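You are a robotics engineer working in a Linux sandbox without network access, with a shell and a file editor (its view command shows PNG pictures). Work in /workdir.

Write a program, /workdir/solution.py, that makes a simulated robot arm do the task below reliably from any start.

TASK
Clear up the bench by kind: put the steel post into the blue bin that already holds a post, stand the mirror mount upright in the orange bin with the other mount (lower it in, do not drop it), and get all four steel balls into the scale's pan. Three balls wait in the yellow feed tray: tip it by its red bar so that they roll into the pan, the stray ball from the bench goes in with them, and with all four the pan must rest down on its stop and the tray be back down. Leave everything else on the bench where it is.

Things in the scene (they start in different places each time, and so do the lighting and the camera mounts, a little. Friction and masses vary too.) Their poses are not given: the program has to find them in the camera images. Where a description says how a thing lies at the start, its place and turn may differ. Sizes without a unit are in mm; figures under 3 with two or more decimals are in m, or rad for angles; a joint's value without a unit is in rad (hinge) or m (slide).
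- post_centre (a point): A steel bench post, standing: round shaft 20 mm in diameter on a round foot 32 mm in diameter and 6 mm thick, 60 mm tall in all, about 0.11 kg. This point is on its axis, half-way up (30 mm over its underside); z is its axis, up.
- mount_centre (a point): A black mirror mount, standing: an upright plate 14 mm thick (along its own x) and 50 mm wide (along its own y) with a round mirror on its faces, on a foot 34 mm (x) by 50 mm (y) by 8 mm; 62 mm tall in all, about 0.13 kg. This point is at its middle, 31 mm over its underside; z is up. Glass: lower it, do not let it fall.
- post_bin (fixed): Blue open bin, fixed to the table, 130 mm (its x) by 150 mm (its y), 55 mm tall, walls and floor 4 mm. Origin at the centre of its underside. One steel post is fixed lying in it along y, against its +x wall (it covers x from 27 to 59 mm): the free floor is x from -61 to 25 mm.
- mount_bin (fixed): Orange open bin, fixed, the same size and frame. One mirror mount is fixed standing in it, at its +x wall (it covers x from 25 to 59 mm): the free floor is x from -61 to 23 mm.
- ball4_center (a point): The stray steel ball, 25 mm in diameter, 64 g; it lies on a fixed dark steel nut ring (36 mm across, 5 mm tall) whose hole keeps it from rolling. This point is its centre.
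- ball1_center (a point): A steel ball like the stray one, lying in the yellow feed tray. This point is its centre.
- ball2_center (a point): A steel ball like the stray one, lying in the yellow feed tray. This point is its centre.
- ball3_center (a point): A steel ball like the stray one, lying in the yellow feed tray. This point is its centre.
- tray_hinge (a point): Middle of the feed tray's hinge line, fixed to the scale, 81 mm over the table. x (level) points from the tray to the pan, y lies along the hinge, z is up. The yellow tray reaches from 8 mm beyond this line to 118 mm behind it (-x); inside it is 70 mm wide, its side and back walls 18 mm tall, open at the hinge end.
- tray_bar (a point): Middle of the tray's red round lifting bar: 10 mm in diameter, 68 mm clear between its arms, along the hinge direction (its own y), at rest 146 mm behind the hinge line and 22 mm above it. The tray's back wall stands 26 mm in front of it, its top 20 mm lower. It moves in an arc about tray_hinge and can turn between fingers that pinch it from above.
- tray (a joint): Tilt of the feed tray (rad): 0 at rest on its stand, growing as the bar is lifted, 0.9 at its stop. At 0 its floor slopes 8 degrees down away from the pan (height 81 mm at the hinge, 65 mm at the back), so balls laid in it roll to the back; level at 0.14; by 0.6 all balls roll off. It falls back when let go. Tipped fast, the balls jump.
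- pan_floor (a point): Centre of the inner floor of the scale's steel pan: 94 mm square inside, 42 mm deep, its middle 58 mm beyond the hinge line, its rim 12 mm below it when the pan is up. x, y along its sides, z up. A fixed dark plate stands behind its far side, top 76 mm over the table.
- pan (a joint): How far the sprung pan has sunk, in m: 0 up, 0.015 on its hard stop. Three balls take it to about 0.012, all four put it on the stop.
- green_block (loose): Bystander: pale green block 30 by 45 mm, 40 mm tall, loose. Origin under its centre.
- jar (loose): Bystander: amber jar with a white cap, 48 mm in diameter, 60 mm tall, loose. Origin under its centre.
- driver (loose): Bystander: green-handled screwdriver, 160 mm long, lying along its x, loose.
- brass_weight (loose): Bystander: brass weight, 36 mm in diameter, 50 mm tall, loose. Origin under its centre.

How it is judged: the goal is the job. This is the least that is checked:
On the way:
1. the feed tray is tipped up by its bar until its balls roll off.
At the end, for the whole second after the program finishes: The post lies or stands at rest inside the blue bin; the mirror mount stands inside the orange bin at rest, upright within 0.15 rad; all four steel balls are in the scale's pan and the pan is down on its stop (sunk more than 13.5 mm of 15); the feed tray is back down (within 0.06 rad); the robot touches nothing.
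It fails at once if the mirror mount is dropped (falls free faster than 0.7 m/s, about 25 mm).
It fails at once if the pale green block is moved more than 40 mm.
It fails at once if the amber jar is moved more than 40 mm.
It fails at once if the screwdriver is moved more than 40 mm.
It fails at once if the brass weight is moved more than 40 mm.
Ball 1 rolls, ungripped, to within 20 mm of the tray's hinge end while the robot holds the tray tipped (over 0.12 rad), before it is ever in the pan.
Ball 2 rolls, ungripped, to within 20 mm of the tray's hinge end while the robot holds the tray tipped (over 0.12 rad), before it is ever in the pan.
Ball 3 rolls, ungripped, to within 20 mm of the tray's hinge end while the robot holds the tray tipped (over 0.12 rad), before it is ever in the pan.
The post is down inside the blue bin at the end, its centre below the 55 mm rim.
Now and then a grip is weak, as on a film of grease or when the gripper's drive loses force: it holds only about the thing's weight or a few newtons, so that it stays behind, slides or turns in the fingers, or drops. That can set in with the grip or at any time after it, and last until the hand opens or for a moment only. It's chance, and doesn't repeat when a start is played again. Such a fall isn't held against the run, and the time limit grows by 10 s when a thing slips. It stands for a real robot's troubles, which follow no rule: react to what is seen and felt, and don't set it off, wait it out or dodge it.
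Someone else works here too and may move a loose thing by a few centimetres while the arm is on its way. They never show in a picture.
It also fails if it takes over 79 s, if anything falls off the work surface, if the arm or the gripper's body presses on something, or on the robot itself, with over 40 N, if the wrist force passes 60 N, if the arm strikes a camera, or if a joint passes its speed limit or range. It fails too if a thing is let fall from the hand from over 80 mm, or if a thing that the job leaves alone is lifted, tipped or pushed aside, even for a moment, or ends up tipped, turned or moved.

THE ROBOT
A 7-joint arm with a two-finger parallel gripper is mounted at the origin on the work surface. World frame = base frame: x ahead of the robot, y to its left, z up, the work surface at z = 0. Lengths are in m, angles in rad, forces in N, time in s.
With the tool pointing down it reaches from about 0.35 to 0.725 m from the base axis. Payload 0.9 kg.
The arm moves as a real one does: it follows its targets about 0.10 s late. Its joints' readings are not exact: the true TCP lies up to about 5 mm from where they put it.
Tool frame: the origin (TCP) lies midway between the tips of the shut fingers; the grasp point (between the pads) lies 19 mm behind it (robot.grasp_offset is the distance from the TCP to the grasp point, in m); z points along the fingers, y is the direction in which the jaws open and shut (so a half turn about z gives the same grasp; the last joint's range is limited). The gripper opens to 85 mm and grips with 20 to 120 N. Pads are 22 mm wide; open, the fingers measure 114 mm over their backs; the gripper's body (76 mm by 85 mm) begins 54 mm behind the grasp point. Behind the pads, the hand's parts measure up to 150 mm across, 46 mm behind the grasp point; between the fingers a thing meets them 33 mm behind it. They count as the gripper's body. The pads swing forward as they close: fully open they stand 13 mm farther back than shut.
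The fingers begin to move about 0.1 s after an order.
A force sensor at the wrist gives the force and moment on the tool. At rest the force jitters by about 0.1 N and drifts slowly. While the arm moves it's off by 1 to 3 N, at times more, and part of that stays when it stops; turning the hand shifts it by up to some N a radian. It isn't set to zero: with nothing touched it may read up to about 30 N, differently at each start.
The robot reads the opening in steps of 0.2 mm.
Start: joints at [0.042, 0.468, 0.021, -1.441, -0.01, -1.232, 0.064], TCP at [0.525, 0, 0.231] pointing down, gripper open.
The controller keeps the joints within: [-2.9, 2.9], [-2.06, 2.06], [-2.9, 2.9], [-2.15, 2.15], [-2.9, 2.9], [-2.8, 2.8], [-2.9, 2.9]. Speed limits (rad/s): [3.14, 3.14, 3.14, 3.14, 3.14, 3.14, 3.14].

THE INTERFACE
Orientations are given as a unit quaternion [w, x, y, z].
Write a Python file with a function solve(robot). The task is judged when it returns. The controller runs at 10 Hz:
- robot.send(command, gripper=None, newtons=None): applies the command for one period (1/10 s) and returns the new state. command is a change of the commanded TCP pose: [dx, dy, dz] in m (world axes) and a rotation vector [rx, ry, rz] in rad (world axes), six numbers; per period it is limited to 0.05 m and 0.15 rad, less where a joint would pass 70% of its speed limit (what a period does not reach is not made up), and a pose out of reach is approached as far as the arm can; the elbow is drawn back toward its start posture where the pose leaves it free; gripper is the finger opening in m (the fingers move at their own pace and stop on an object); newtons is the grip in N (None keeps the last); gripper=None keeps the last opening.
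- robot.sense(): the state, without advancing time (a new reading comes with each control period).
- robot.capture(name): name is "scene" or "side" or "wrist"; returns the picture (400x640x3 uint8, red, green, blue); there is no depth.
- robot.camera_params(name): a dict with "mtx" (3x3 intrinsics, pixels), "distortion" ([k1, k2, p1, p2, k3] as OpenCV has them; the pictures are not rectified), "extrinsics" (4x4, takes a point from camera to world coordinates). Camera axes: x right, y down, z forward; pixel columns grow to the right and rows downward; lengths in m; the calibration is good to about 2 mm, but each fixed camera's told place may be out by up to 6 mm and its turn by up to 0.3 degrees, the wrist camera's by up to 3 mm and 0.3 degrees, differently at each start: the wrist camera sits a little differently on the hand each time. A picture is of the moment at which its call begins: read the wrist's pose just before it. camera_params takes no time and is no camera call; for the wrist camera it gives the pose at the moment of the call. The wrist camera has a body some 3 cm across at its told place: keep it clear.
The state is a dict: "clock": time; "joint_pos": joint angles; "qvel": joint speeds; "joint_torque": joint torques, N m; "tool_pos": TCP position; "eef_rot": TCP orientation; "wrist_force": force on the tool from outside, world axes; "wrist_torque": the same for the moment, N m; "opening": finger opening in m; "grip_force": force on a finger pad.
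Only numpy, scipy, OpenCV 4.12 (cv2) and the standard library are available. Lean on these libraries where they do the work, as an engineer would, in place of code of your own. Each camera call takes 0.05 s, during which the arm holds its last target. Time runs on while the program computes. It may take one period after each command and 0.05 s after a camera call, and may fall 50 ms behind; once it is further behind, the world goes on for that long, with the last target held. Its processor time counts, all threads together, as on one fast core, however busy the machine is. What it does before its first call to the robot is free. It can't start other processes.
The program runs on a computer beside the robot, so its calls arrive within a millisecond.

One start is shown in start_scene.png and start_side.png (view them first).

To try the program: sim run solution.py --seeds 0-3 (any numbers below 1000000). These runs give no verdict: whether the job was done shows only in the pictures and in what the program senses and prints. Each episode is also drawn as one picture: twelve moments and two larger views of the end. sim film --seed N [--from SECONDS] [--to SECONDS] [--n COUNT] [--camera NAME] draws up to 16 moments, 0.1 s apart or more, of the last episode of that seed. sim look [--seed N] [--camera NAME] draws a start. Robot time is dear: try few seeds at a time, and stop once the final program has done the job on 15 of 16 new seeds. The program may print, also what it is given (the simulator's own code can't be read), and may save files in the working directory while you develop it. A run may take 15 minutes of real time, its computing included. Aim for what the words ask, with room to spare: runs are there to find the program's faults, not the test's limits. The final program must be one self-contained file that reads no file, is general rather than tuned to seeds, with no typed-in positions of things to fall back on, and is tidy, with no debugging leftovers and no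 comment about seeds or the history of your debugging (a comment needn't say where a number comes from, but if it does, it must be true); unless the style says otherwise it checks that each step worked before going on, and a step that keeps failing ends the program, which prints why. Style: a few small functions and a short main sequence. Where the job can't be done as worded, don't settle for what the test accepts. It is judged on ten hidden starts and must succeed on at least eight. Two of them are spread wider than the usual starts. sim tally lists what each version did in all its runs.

View /workdir/start_scene.png

View /workdir/start_side.png

```bash
cd /workdir; ls -la; sim --help; nproc; python3 -c "import cv2,scipy,numpy;print(cv2.__version__,scipy.__version__,numpy.__version__)"; pip list 2>/dev/null
```

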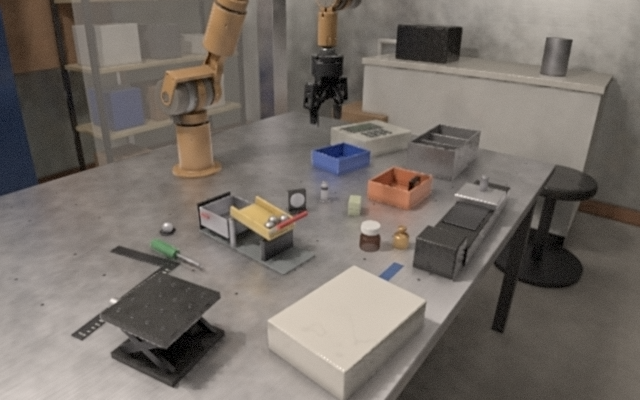

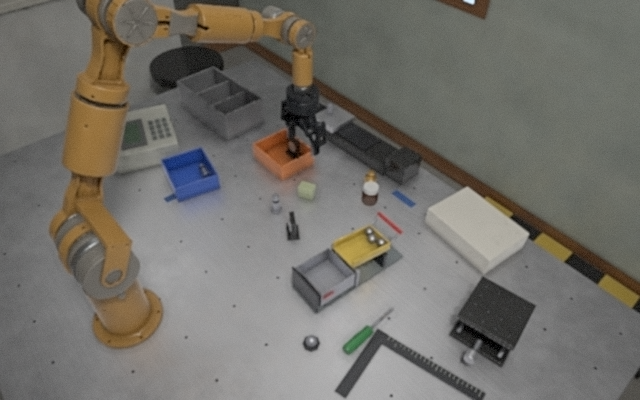

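```text
total 708
drwxr-xr-x  3 agent agent   4096 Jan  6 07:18 .
drwxr-xr-x 23 root  root    4096 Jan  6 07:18 ..
drwxr-xr-x  2 agent agent   4096 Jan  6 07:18 pics
-rw-r--r--  1 agent agent 348462 Jan  1  1970 start_scene.png
-rw-r--r--  1 agent agent 358734 Jan  1  1970 start_side.png
usage: sim [-h] {run,look,film,tally} ...

positional arguments:
  {run,look,film,tally}

options:
  -h, --help            show this help message and exit
4
4.12.0 1.16.1 2.3.5
```

```bash
cd /workdir; sim run --help; sim look --help; sim film --help; sim tally; for s in 0 1 2 3 4 5; do sim look --seed $s; done; sim look --seed 0 --camera wrist; ls pics
```

```text
usage: sim run [-h] [--seeds SEEDS] [--film] program

positional arguments:
  program

options:
  -h, --help     show this help message and exit
  --seeds SEEDS
  --film
usage: sim look [-h] [--seed SEED] [--camera CAMERA]

options:
  -h, --help       show this help message and exit
  --seed SEED
  --camera CAMERA
usage: sim film [-h] [--seed SEED] [--from START] [--to STOP] [--n N]
                [--camera CAMERA]

options:
  -h, --help       show this help message and exit
  --seed SEED
  --from START
  --to STOP
  --n N
  --camera CAMERA
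no runs yet
picture: /workdir/pics/look_1.png
picture: /workdir/pics/look_2.png
picture: /workdir/pics/look_3.png
picture: /workdir/pics/look_4.png
picture: /workdir/pics/look_5.png
picture: /workdir/pics/look_6.png
picture: /workdir/pics/look_7.png
look_1.png
look_2.png
look_3.png
look_4.png
look_5.png
look_6.png
look_7.png
```

```bash
cd /workdir; python3 -c "
import cv2,numpy as np
I=[cv2.imread(f'pics/look_{i}.png') for i in range(1,8)]
print([i.shape for i in I])
cv2.imwrite('m.png',np.vstack([np.hstack(I[k:k+2]) for k in (0,2,4)]))"
```

View /workdir/m.png

View /workdir/pics/look_7.png

```text
[(400, 640, 3), (400, 640, 3), (400, 640, 3), (400, 640, 3), (400, 640, 3), (400, 640, 3), (400, 640, 3)]
```

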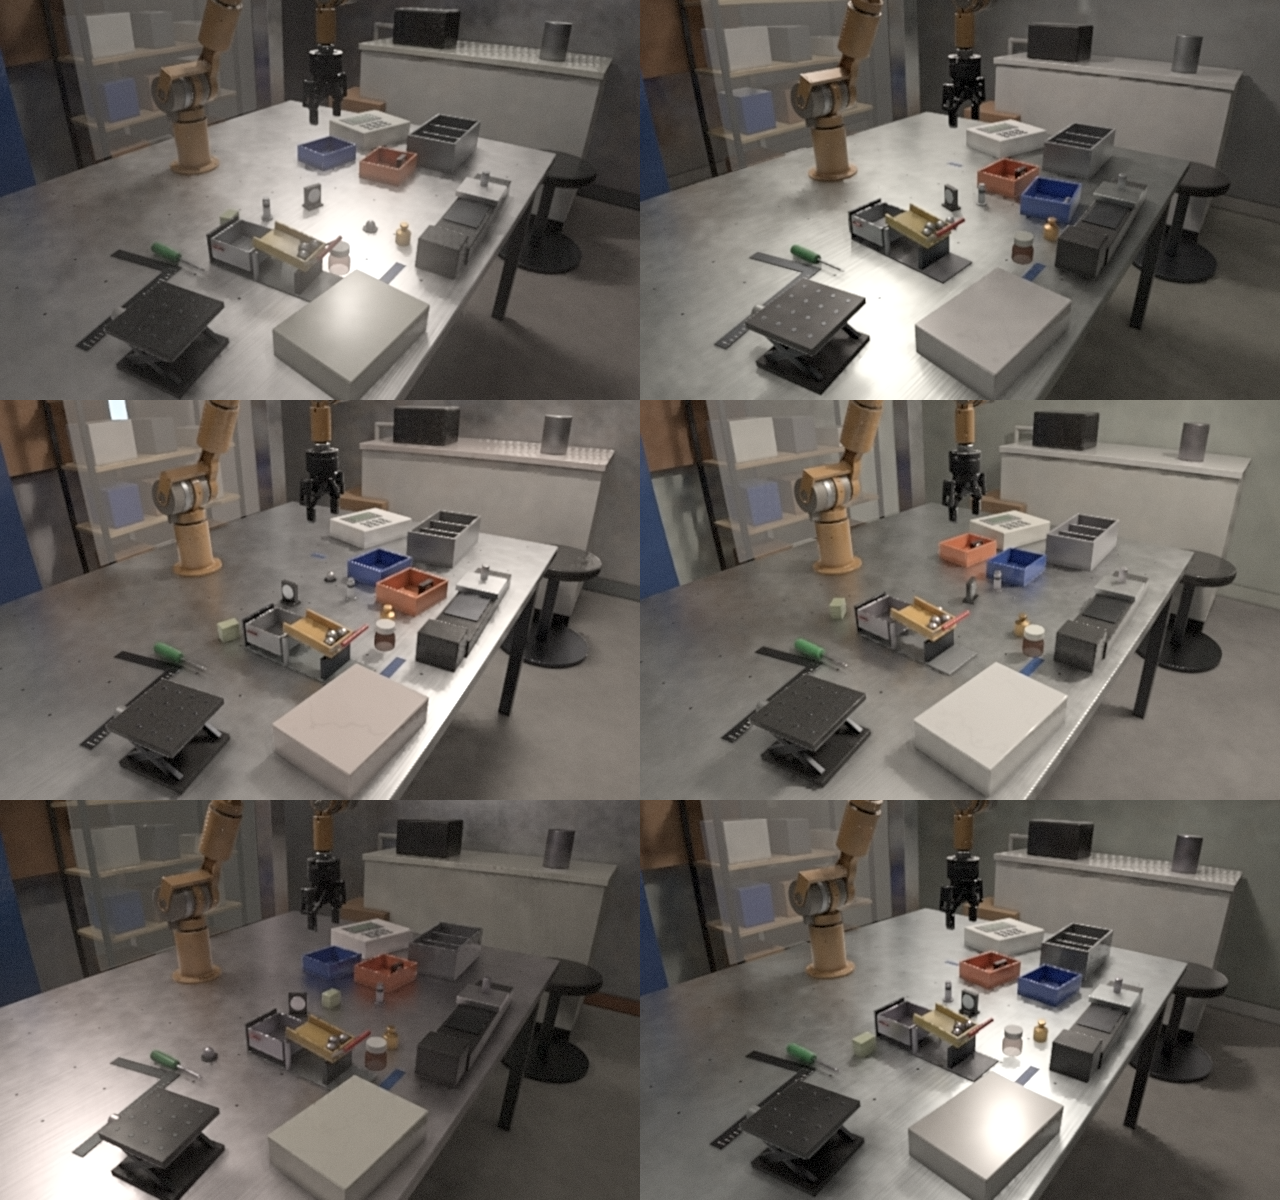

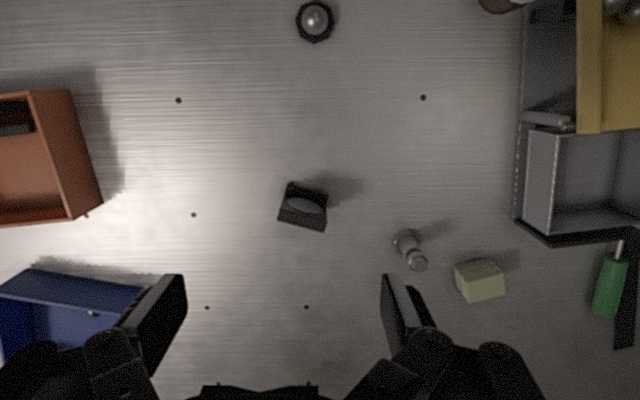

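```bash
cd /workdir; for s in 0 1 2 3 4 5 6 7 8 9 10 11; do sim look --seed $s --camera side; done >/dev/null;  for s in 0 1 2 3 4 5 6 7 8 9 10 11; do sim look --seed $s --camera wrist; done > /dev/null; python3 -c "
import cv2,numpy as np
I=[cv2.imread(f'pics/look_{i}.png') for i in range(8,20)]
cv2.imwrite('m.png',np.vstack([np.hstack(I[k:k+3]) for k in (0,3,6,9)]))
I=[cv2.imread(f'pics/look_{i}.png') for i in range(20,32)]
cv2.imwrite('m2.png',np.vstack([np.hstack(I[k:k+3]) for k in (0,3,6,9)]))"; sim tally
```

View /workdir/m.png

View /workdir/m2.png

```text
no runs yet
```

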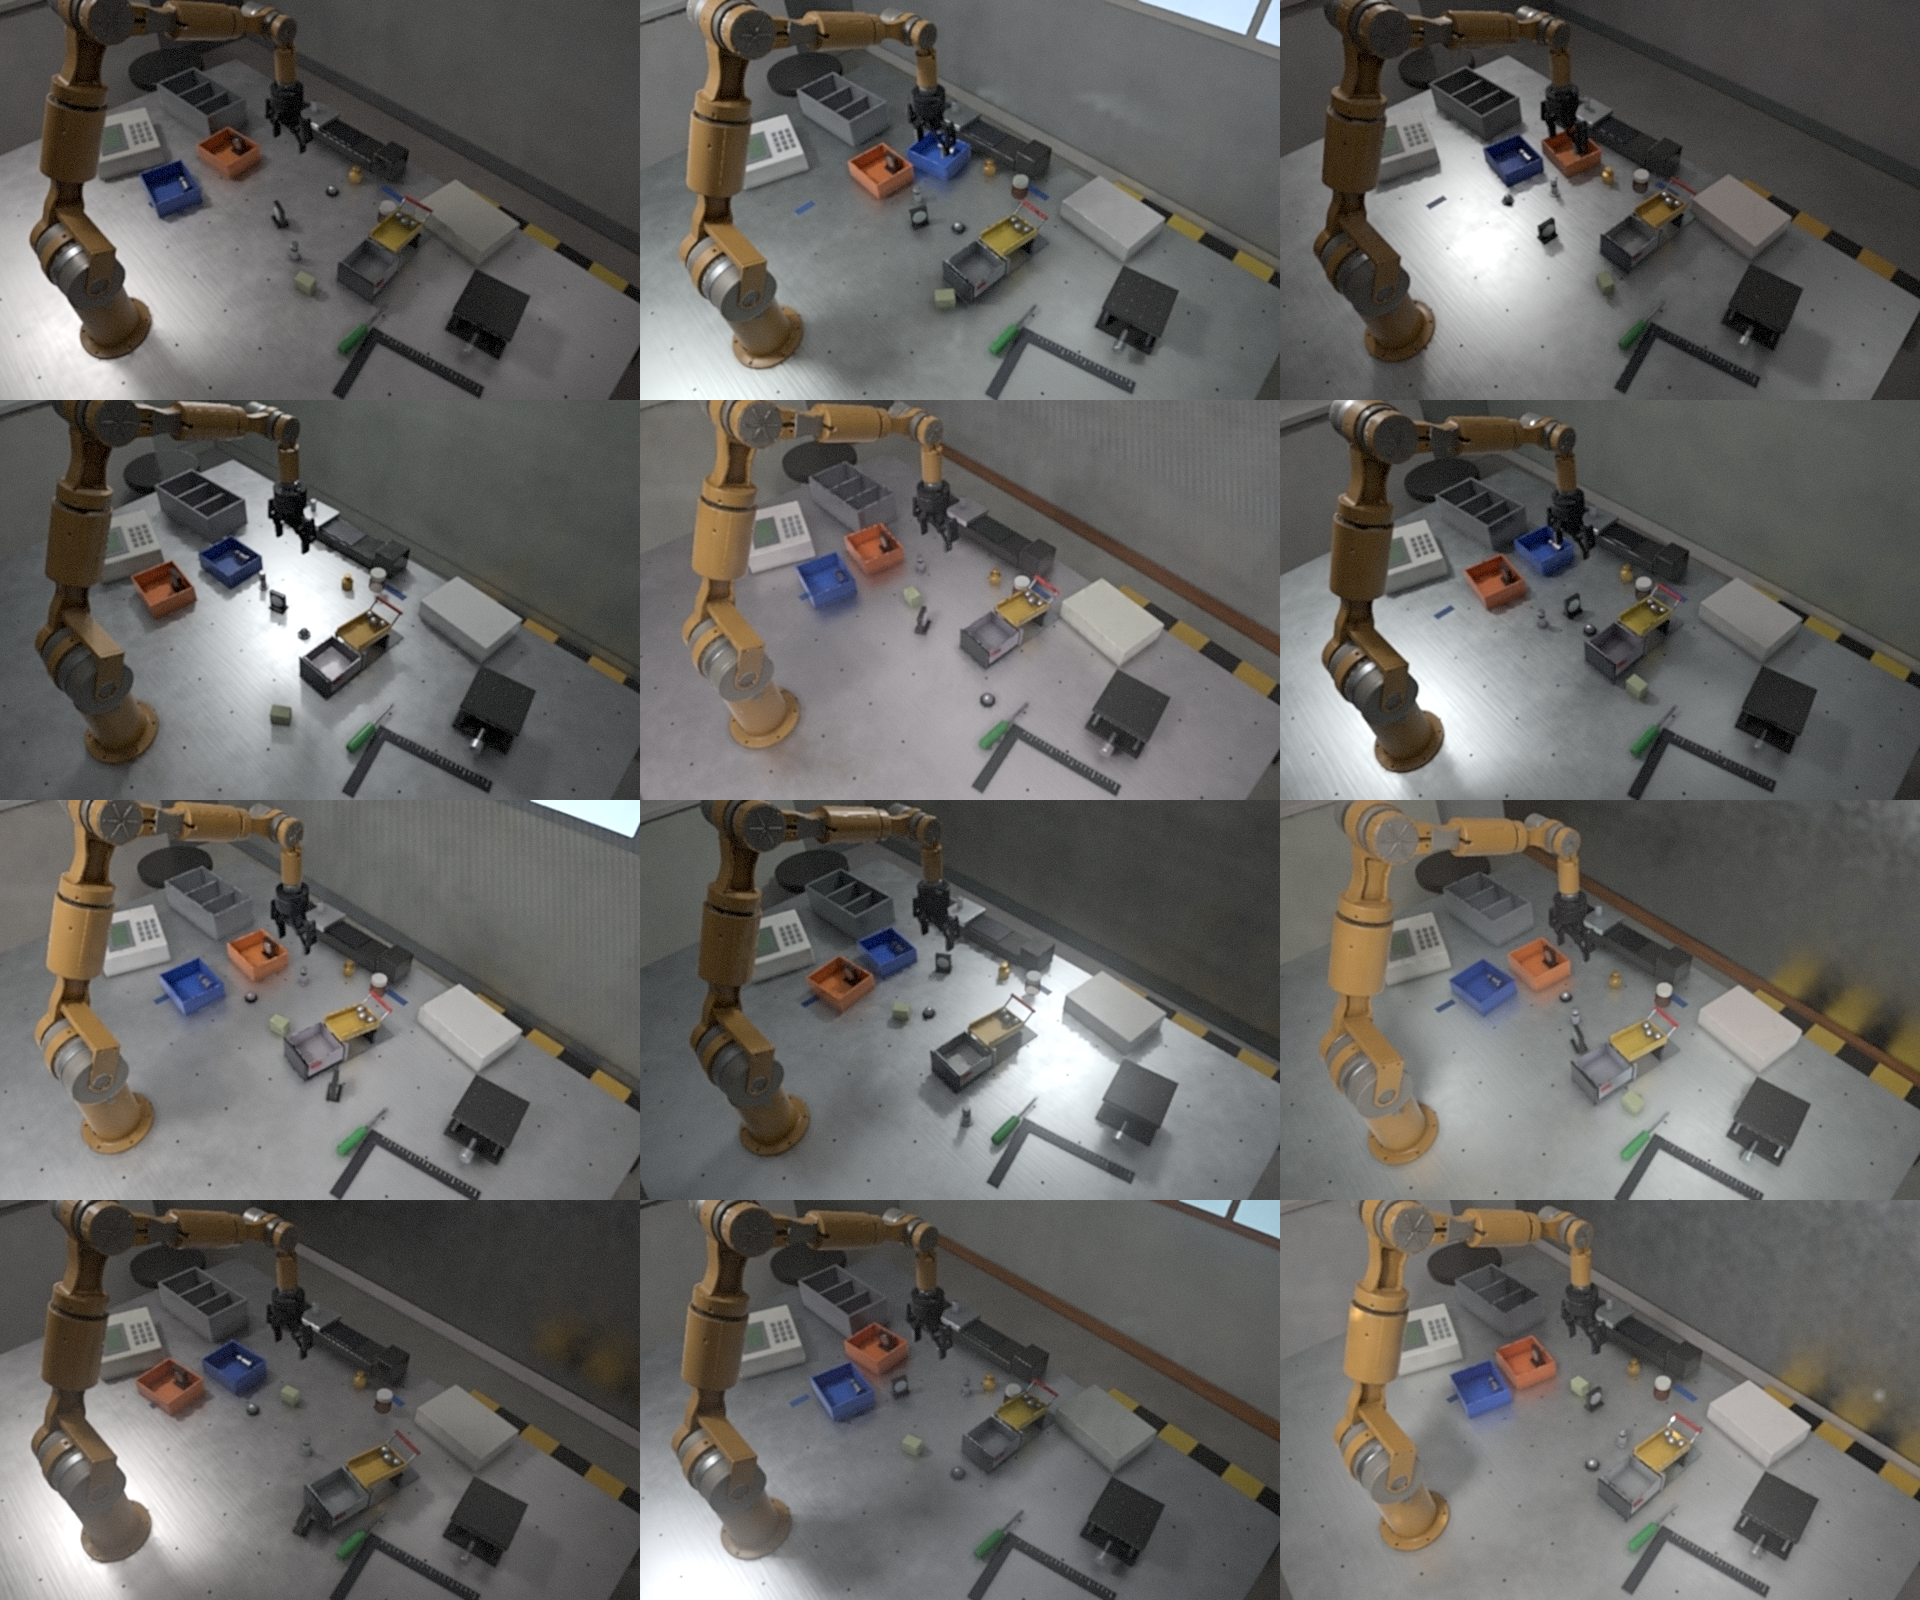

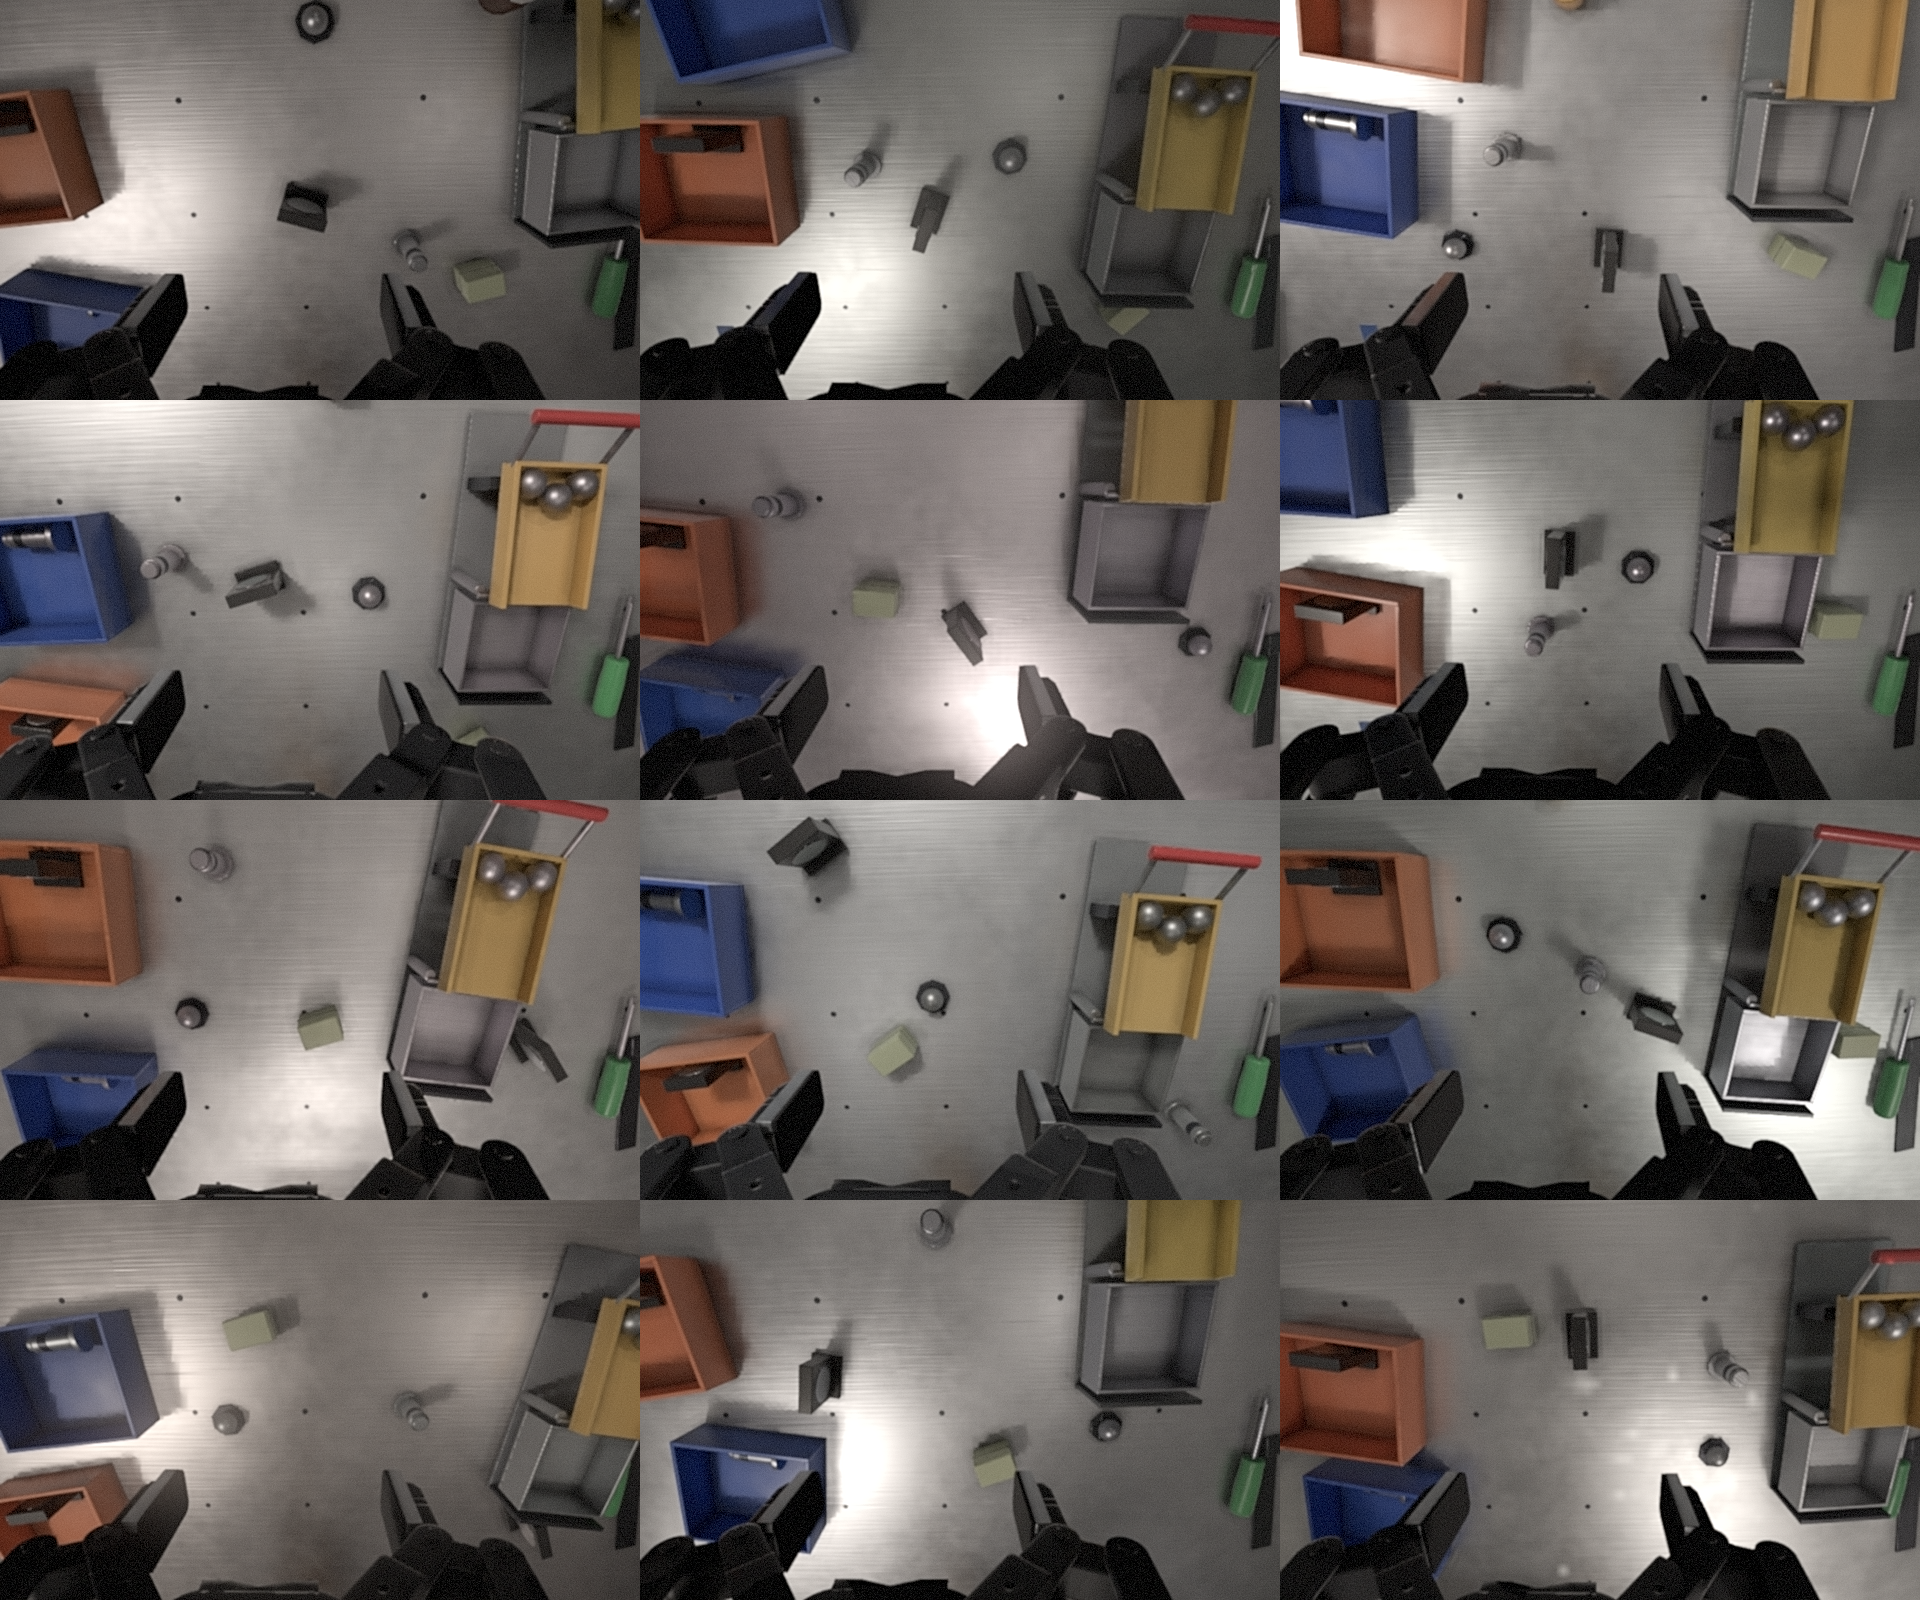

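```bash
cd /workdir; mkdir -p data; cat > probe.py <<'E'
import numpy as np, pickle, time, os
from scipy.spatial.transform import Rotation as Rot
np.set_printoptions(precision=4,suppress=True,linewidth=170)
def R(s): q=s['eef_rot']; return Rot.from_quat([q[1],q[2],q[3],q[0]])
def solve(robot):
    s=robot.sense(); print(s, robot.grasp_offset, [a for a in dir(robot) if a[0]!='_'])
    shots=[]
    def shot(n):
        st=robot.sense(); p=robot.camera_params(n); im=robot.capture(n); shots.append((n,im,p,st))
    for n in('scene','side','wrist'):
        shot(n); print(n,shots[-1][2])
    T=np.eye(4);T[:3,:3]=R(s).as_matrix();T[:3,3]=s['tool_pos']; print(T, np.linalg.inv(T)@shots[-1][2]['extrinsics'])
    cp=np.array(s['tool_pos']); cr=R(s); r0=cr
    def go(p,yaw,n,g=None,log=False):
        nonlocal cp,cr
        p=np.array(p); r=Rot.from_rotvec([0,0,yaw])*r0; dv=(r*cr.inv()).as_rotvec(); dp=p-cp
        u=np.linspace(0,1,n+1); w=np.diff(u*u*(3-2*u))
        for k in list(w)+[0]*5:
            s=robot.send(list(dp*k)+list(dv*k),gripper=g)
            if log: print(round(s['clock'],2),np.array(s['tool_pos']),np.array(s['wrist_force']),round(s['opening'],4),np.abs(s['qvel']).max().round(2))
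        cp=p;cr=r
        print('at',np.array(s['tool_pos'])-p,(R(s)*r.inv()).as_rotvec(),np.array(s['joint_pos']),np.array(s['wrist_force']))
    go([.45,.18,.30],0,9,log=True); shot('wrist')
    go([.58,.1,.28],0,7); shot('wrist')
    go([.58,-.15,.28],0,9); shot('wrist')
    go([.42,-.15,.30],0,7); shot('wrist');shot('side');shot('scene')
    go([.45,-.05,.18],1.5,16,g=0.0,log=True); shot('wrist')
    go([.45,-.05,.18],0,16,g=0.045); shot('wrist')
    go([.45,-.05,.18],-1.5,16,g=0.045); shot('wrist')
    pickle.dump(shots,open('data/probe.pkl','wb'))
E
time sim run probe.py --seeds 0
```

```text
seed 0: ran (13.4 s)
  peaks (forces smoothed over 0.04 s; joint_speed as a share of its limit): {'wrist_N': 1.44, 'joint_speed': 0.38}
  printed:
    {'clock': 0.0, 'joint_pos': array([ 0.0424,  0.469 ,  0.0206, -1.4421, -0.0097, -1.2321,  0.0644]), 'qvel': array([-0.001 , -0.0005, -0.0008,  0.0004,  0.0007,  0.0012,  0.0001]), 'joint_torque': array([ -0.0151, -21.4587,  -0.9359,   8.2593,  -0.4885,   0.0085,   0.0135]), 'tool_pos': array([0.5246, 0.0001, 0.2307]), 'eef_rot': array([-0.    ,  1.    ,  0.    , -0.0008]), 'wrist_force': array([  3.371 ,   6.2464, -10.4478]), 'wrist_torque': array([ 0.1153, -0.0856, -0.0152]), 'grip_force': 0.0, 'opening': 0.085405} 0.0187 ['IKError', 'camera_params', 'capture', 'grasp_offset', 'send', 'sense']
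    scene {'mtx': array([[442.1551,   0.    , 321.609 ],
           [  0.    , 442.1551, 193.8671],
           [  0.    ,   0.    ,   1.    ]]), 'distortion': array([-0.0954,  0.    ,  0.    ,  0.    ,  0.    ]), 'extrinsics': array([[ 0.8124,  0.2558, -0.524 ,  1.1202],
           [ 0.5831, -0.3538,  0.7313, -0.8452],
           [ 0.0017, -0.8997, -0.4366,  0.5583],
           [ 0.    ,  0.    ,  0.    ,  1.    ]])}
    side {'mtx': array([[459.4529,   0.    , 315.7056],
           [  0.    , 459.4529, 196.5487],
           [  0.    ,   0.    ,   1.    ]]), 'distortion': array([-0.0641,  0.    ,  0.    ,  0.    ,  0.    ]), 'extrinsics': array([[ 0.7288, -0.4751,  0.4931, -0.0365],
           [-0.6847, -0.5116,  0.5191, -0.6912],
           [ 0.0057, -0.7159, -0.6981,  0.9307],
           [ 0.    ,  0.    ,  0.    ,  1.    ]])}
    wrist {'mtx': array([[340.5491,   0.    , 319.294 ],
           [  0.    , 340.5491, 201.14  ],
           [  0.    ,   0.    ,   1.    ]]), 'distortion': array([-0.0351,  0.    ,  0.    ,  0.    ,  0.    ]), 'extrinsics': array([[-0.0005, -0.9452, -0.3266,  0.6082],
           [-1.    , -0.0001,  0.0017, -0.0178],
           [-0.0016,  0.3266, -0.9452,  0.3723],
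           [ 0.    ,  0.    ,  0.    ,  1.    ]])}
    [[ 1.      0.0001 -0.0015  0.5246]
     [ 0.0001 -1.      0.0001  0.0001]
     [-0.0015 -0.0001 -1.      0.2307]
     [ 0.      0.      0.      1.    ]] [[-0.0005 -0.9457 -0.3252  0.0834]
     [ 1.      0.     -0.0016  0.0178]
     [ 0.0016 -0.3252  0.9457 -0.1417]
     [ 0.      0.      0.      1.    ]]
    0.25 [0.5246 0.0007 0.2308] [  3.5068   5.808  -11.0254] 0.0854 0.08
    0.35 [0.5222 0.0077 0.2335] [  3.7303   6.6432 -10.1208] 0.0854 0.25
    0.45 [0.5147 0.0244 0.2405] [  3.8671   5.5976 -10.0005] 0.0854 0.42
    0.55 [0.5047 0.0493 0.2502] [  3.2846   6.5629 -12.2479] 0.0854 0.55
    0.65 [0.4931 0.0781 0.2613] [  2.8982   7.6738 -10.4041] 0.0854 0.62
    0.75 [0.4805 0.1079 0.2725] [ 1.3221  5.3088 -9.5266] 0.0854 0.63
    0.85 [0.4675 0.1353 0.2819] [  3.3518   5.3247 -10.3325] 0.0854 0.57
    0.95 [0.4579 0.1584 0.2907] [  2.4587   6.0592 -11.0629] 0.0854 0.43
    1.05 [0.4516 0.1738 0.2966] [  2.8166   7.4834 -10.1157] 0.0854 0.22
    1.15 [0.4496 0.1794 0.2992] [  3.3565   6.6889 -10.5787] 0.0854 0.05
    1.25 [0.4497 0.1803 0.2998] [  3.3442   6.2467 -10.6466] 0.0854 0.01
    1.35 [0.4499 0.1805 0.3003] [  3.2417   6.4017 -10.7301] 0.0854 0.03
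    1.45 [0.4502 0.1799 0.3007] [  3.3641   6.1708 -10.6114] 0.0854 0.04
    1.55 [0.4504 0.1795 0.301 ] [  3.3441   6.4563 -10.5829] 0.0854 0.03
    at [ 0.0004 -0.0005  0.001 ] [-0.0009 -0.0027 -0.0008] [ 0.3941  0.3293  0.0652 -1.4402 -0.0228 -1.3721  0.4615] [  3.3441   6.4563 -10.5829]
    at [0.0003 0.0006 0.0003] [ 0.     -0.0011  0.001 ] [ 0.1756  0.5802  0.0864 -1.1039 -0.0474 -1.4597  0.2526] [  3.4584   6.2995 -10.9312]
    at [0.0005 0.0009 0.0008] [ 0.     -0.0018  0.003 ] [-0.2389  0.6087  0.0721 -1.0538 -0.0413 -1.4801 -0.1785] [  3.3103   6.4625 -10.348 ]
    at [0.0008 0.     0.    ] [0.     0.     0.0008] [-0.2522  0.2632 -0.032  -1.5389  0.0082 -1.3411 -0.2853] [  3.0958   6.1445 -10.6184]
    5.75 [ 0.4205 -0.15    0.3002] [  3.4638   6.0543 -10.1973] 0.0854 0.09
    5.85 [ 0.4203 -0.1498  0.2986] [  3.3347   5.8798 -10.5052] 0.0732 0.28
    5.95 [ 0.4211 -0.1466  0.2946] [ 4.3311  6.0547 -9.8116] 0.0591 0.48
    6.05 [ 0.4224 -0.142   0.2888] [  3.1361   6.246  -10.1365] 0.044 0.66
    6.15 [ 0.4243 -0.1359  0.2818] [ 2.6731  6.5859 -9.6239] 0.0282 0.8
    6.25 [ 0.4265 -0.1282  0.2736] [  1.9696   5.7507 -10.0006] 0.0122 0.91
    6.35 [ 0.4292 -0.1197  0.2637] [ 2.4106  5.786  -9.5272] 0.0002 0.99
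    6.45 [ 0.432  -0.1108  0.2528] [  2.8402   6.7433 -10.8138] 0.0 1.03
    6.55 [ 0.4348 -0.1015  0.2417] [  1.1818   4.9763 -10.9158] 0.0 1.04
    6.65 [ 0.4377 -0.0923  0.2305] [  4.0329   5.851  -10.7259] 0.0 1.01
    6.75 [ 0.4404 -0.0833  0.2198] [  2.7471   5.719  -10.407 ] 0.0 0.96
    6.85 [ 0.443  -0.075   0.2098] [ 4.0139  6.0422 -9.4822] 0.0 0.87
    6.95 [ 0.4452 -0.0677  0.2009] [ 2.3207  6.0703 -9.9614] 0.0 0.75
    7.05 [ 0.4471 -0.0614  0.1934] [ 2.6982  5.5371 -9.962 ] 0.0 0.6
    7.15 [ 0.4485 -0.0567  0.1877] [ 3.1932  6.8483 -9.4846] 0.0 0.43
    7.25 [ 0.4494 -0.0536  0.1842] [  2.6328   6.2881 -11.4933] 0.0 0.23
    7.35 [ 0.4503 -0.0506  0.1824] [  3.2868   6.0764 -10.2963] 0.0 0.08
    7.45 [ 0.4496 -0.0505  0.1812] [  2.7681   6.1335 -10.6661] 0.0 0.1
    7.55 [ 0.4487 -0.0508  0.1803] [  3.0693   6.1418 -10.7221] 0.0 0.09
    7.65 [ 0.449  -0.0504  0.1801] [  2.911    6.0506 -10.693 ] 0.0 0.08
    7.75 [ 0.4497 -0.0502  0.1804] [  2.9325   6.3233 -10.6607] 0.0 0.08
    at [-0.0003 -0.0002  0.0004] [0.0009 0.0008 0.0005] [-0.1576  0.3503  0.1474 -1.7887 -0.0604 -1.0079 -1.4868] [  2.9325   6.3233 -10.6607]
    at [0.0016 0.0002 0.0002] [-0.     -0.0019  0.    ] [ 0.0788  0.4133 -0.1706 -1.7161  0.0803 -1.0186 -0.1194] [  3.0903   6.1377 -10.4679]
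    at [0.0007 0.0001 0.0007] [-0.0015  0.0002  0.0001] [ 0.1936  0.4559 -0.338  -1.6819  0.1708 -1.0331  1.3001] [  3.8441   5.8453 -10.8843]
seed 0 drawn, picture: /workdir/pics/film_1_0.png
1 run

real	1m2.547s
user	0m0.069s
sys	0m0.021s
```

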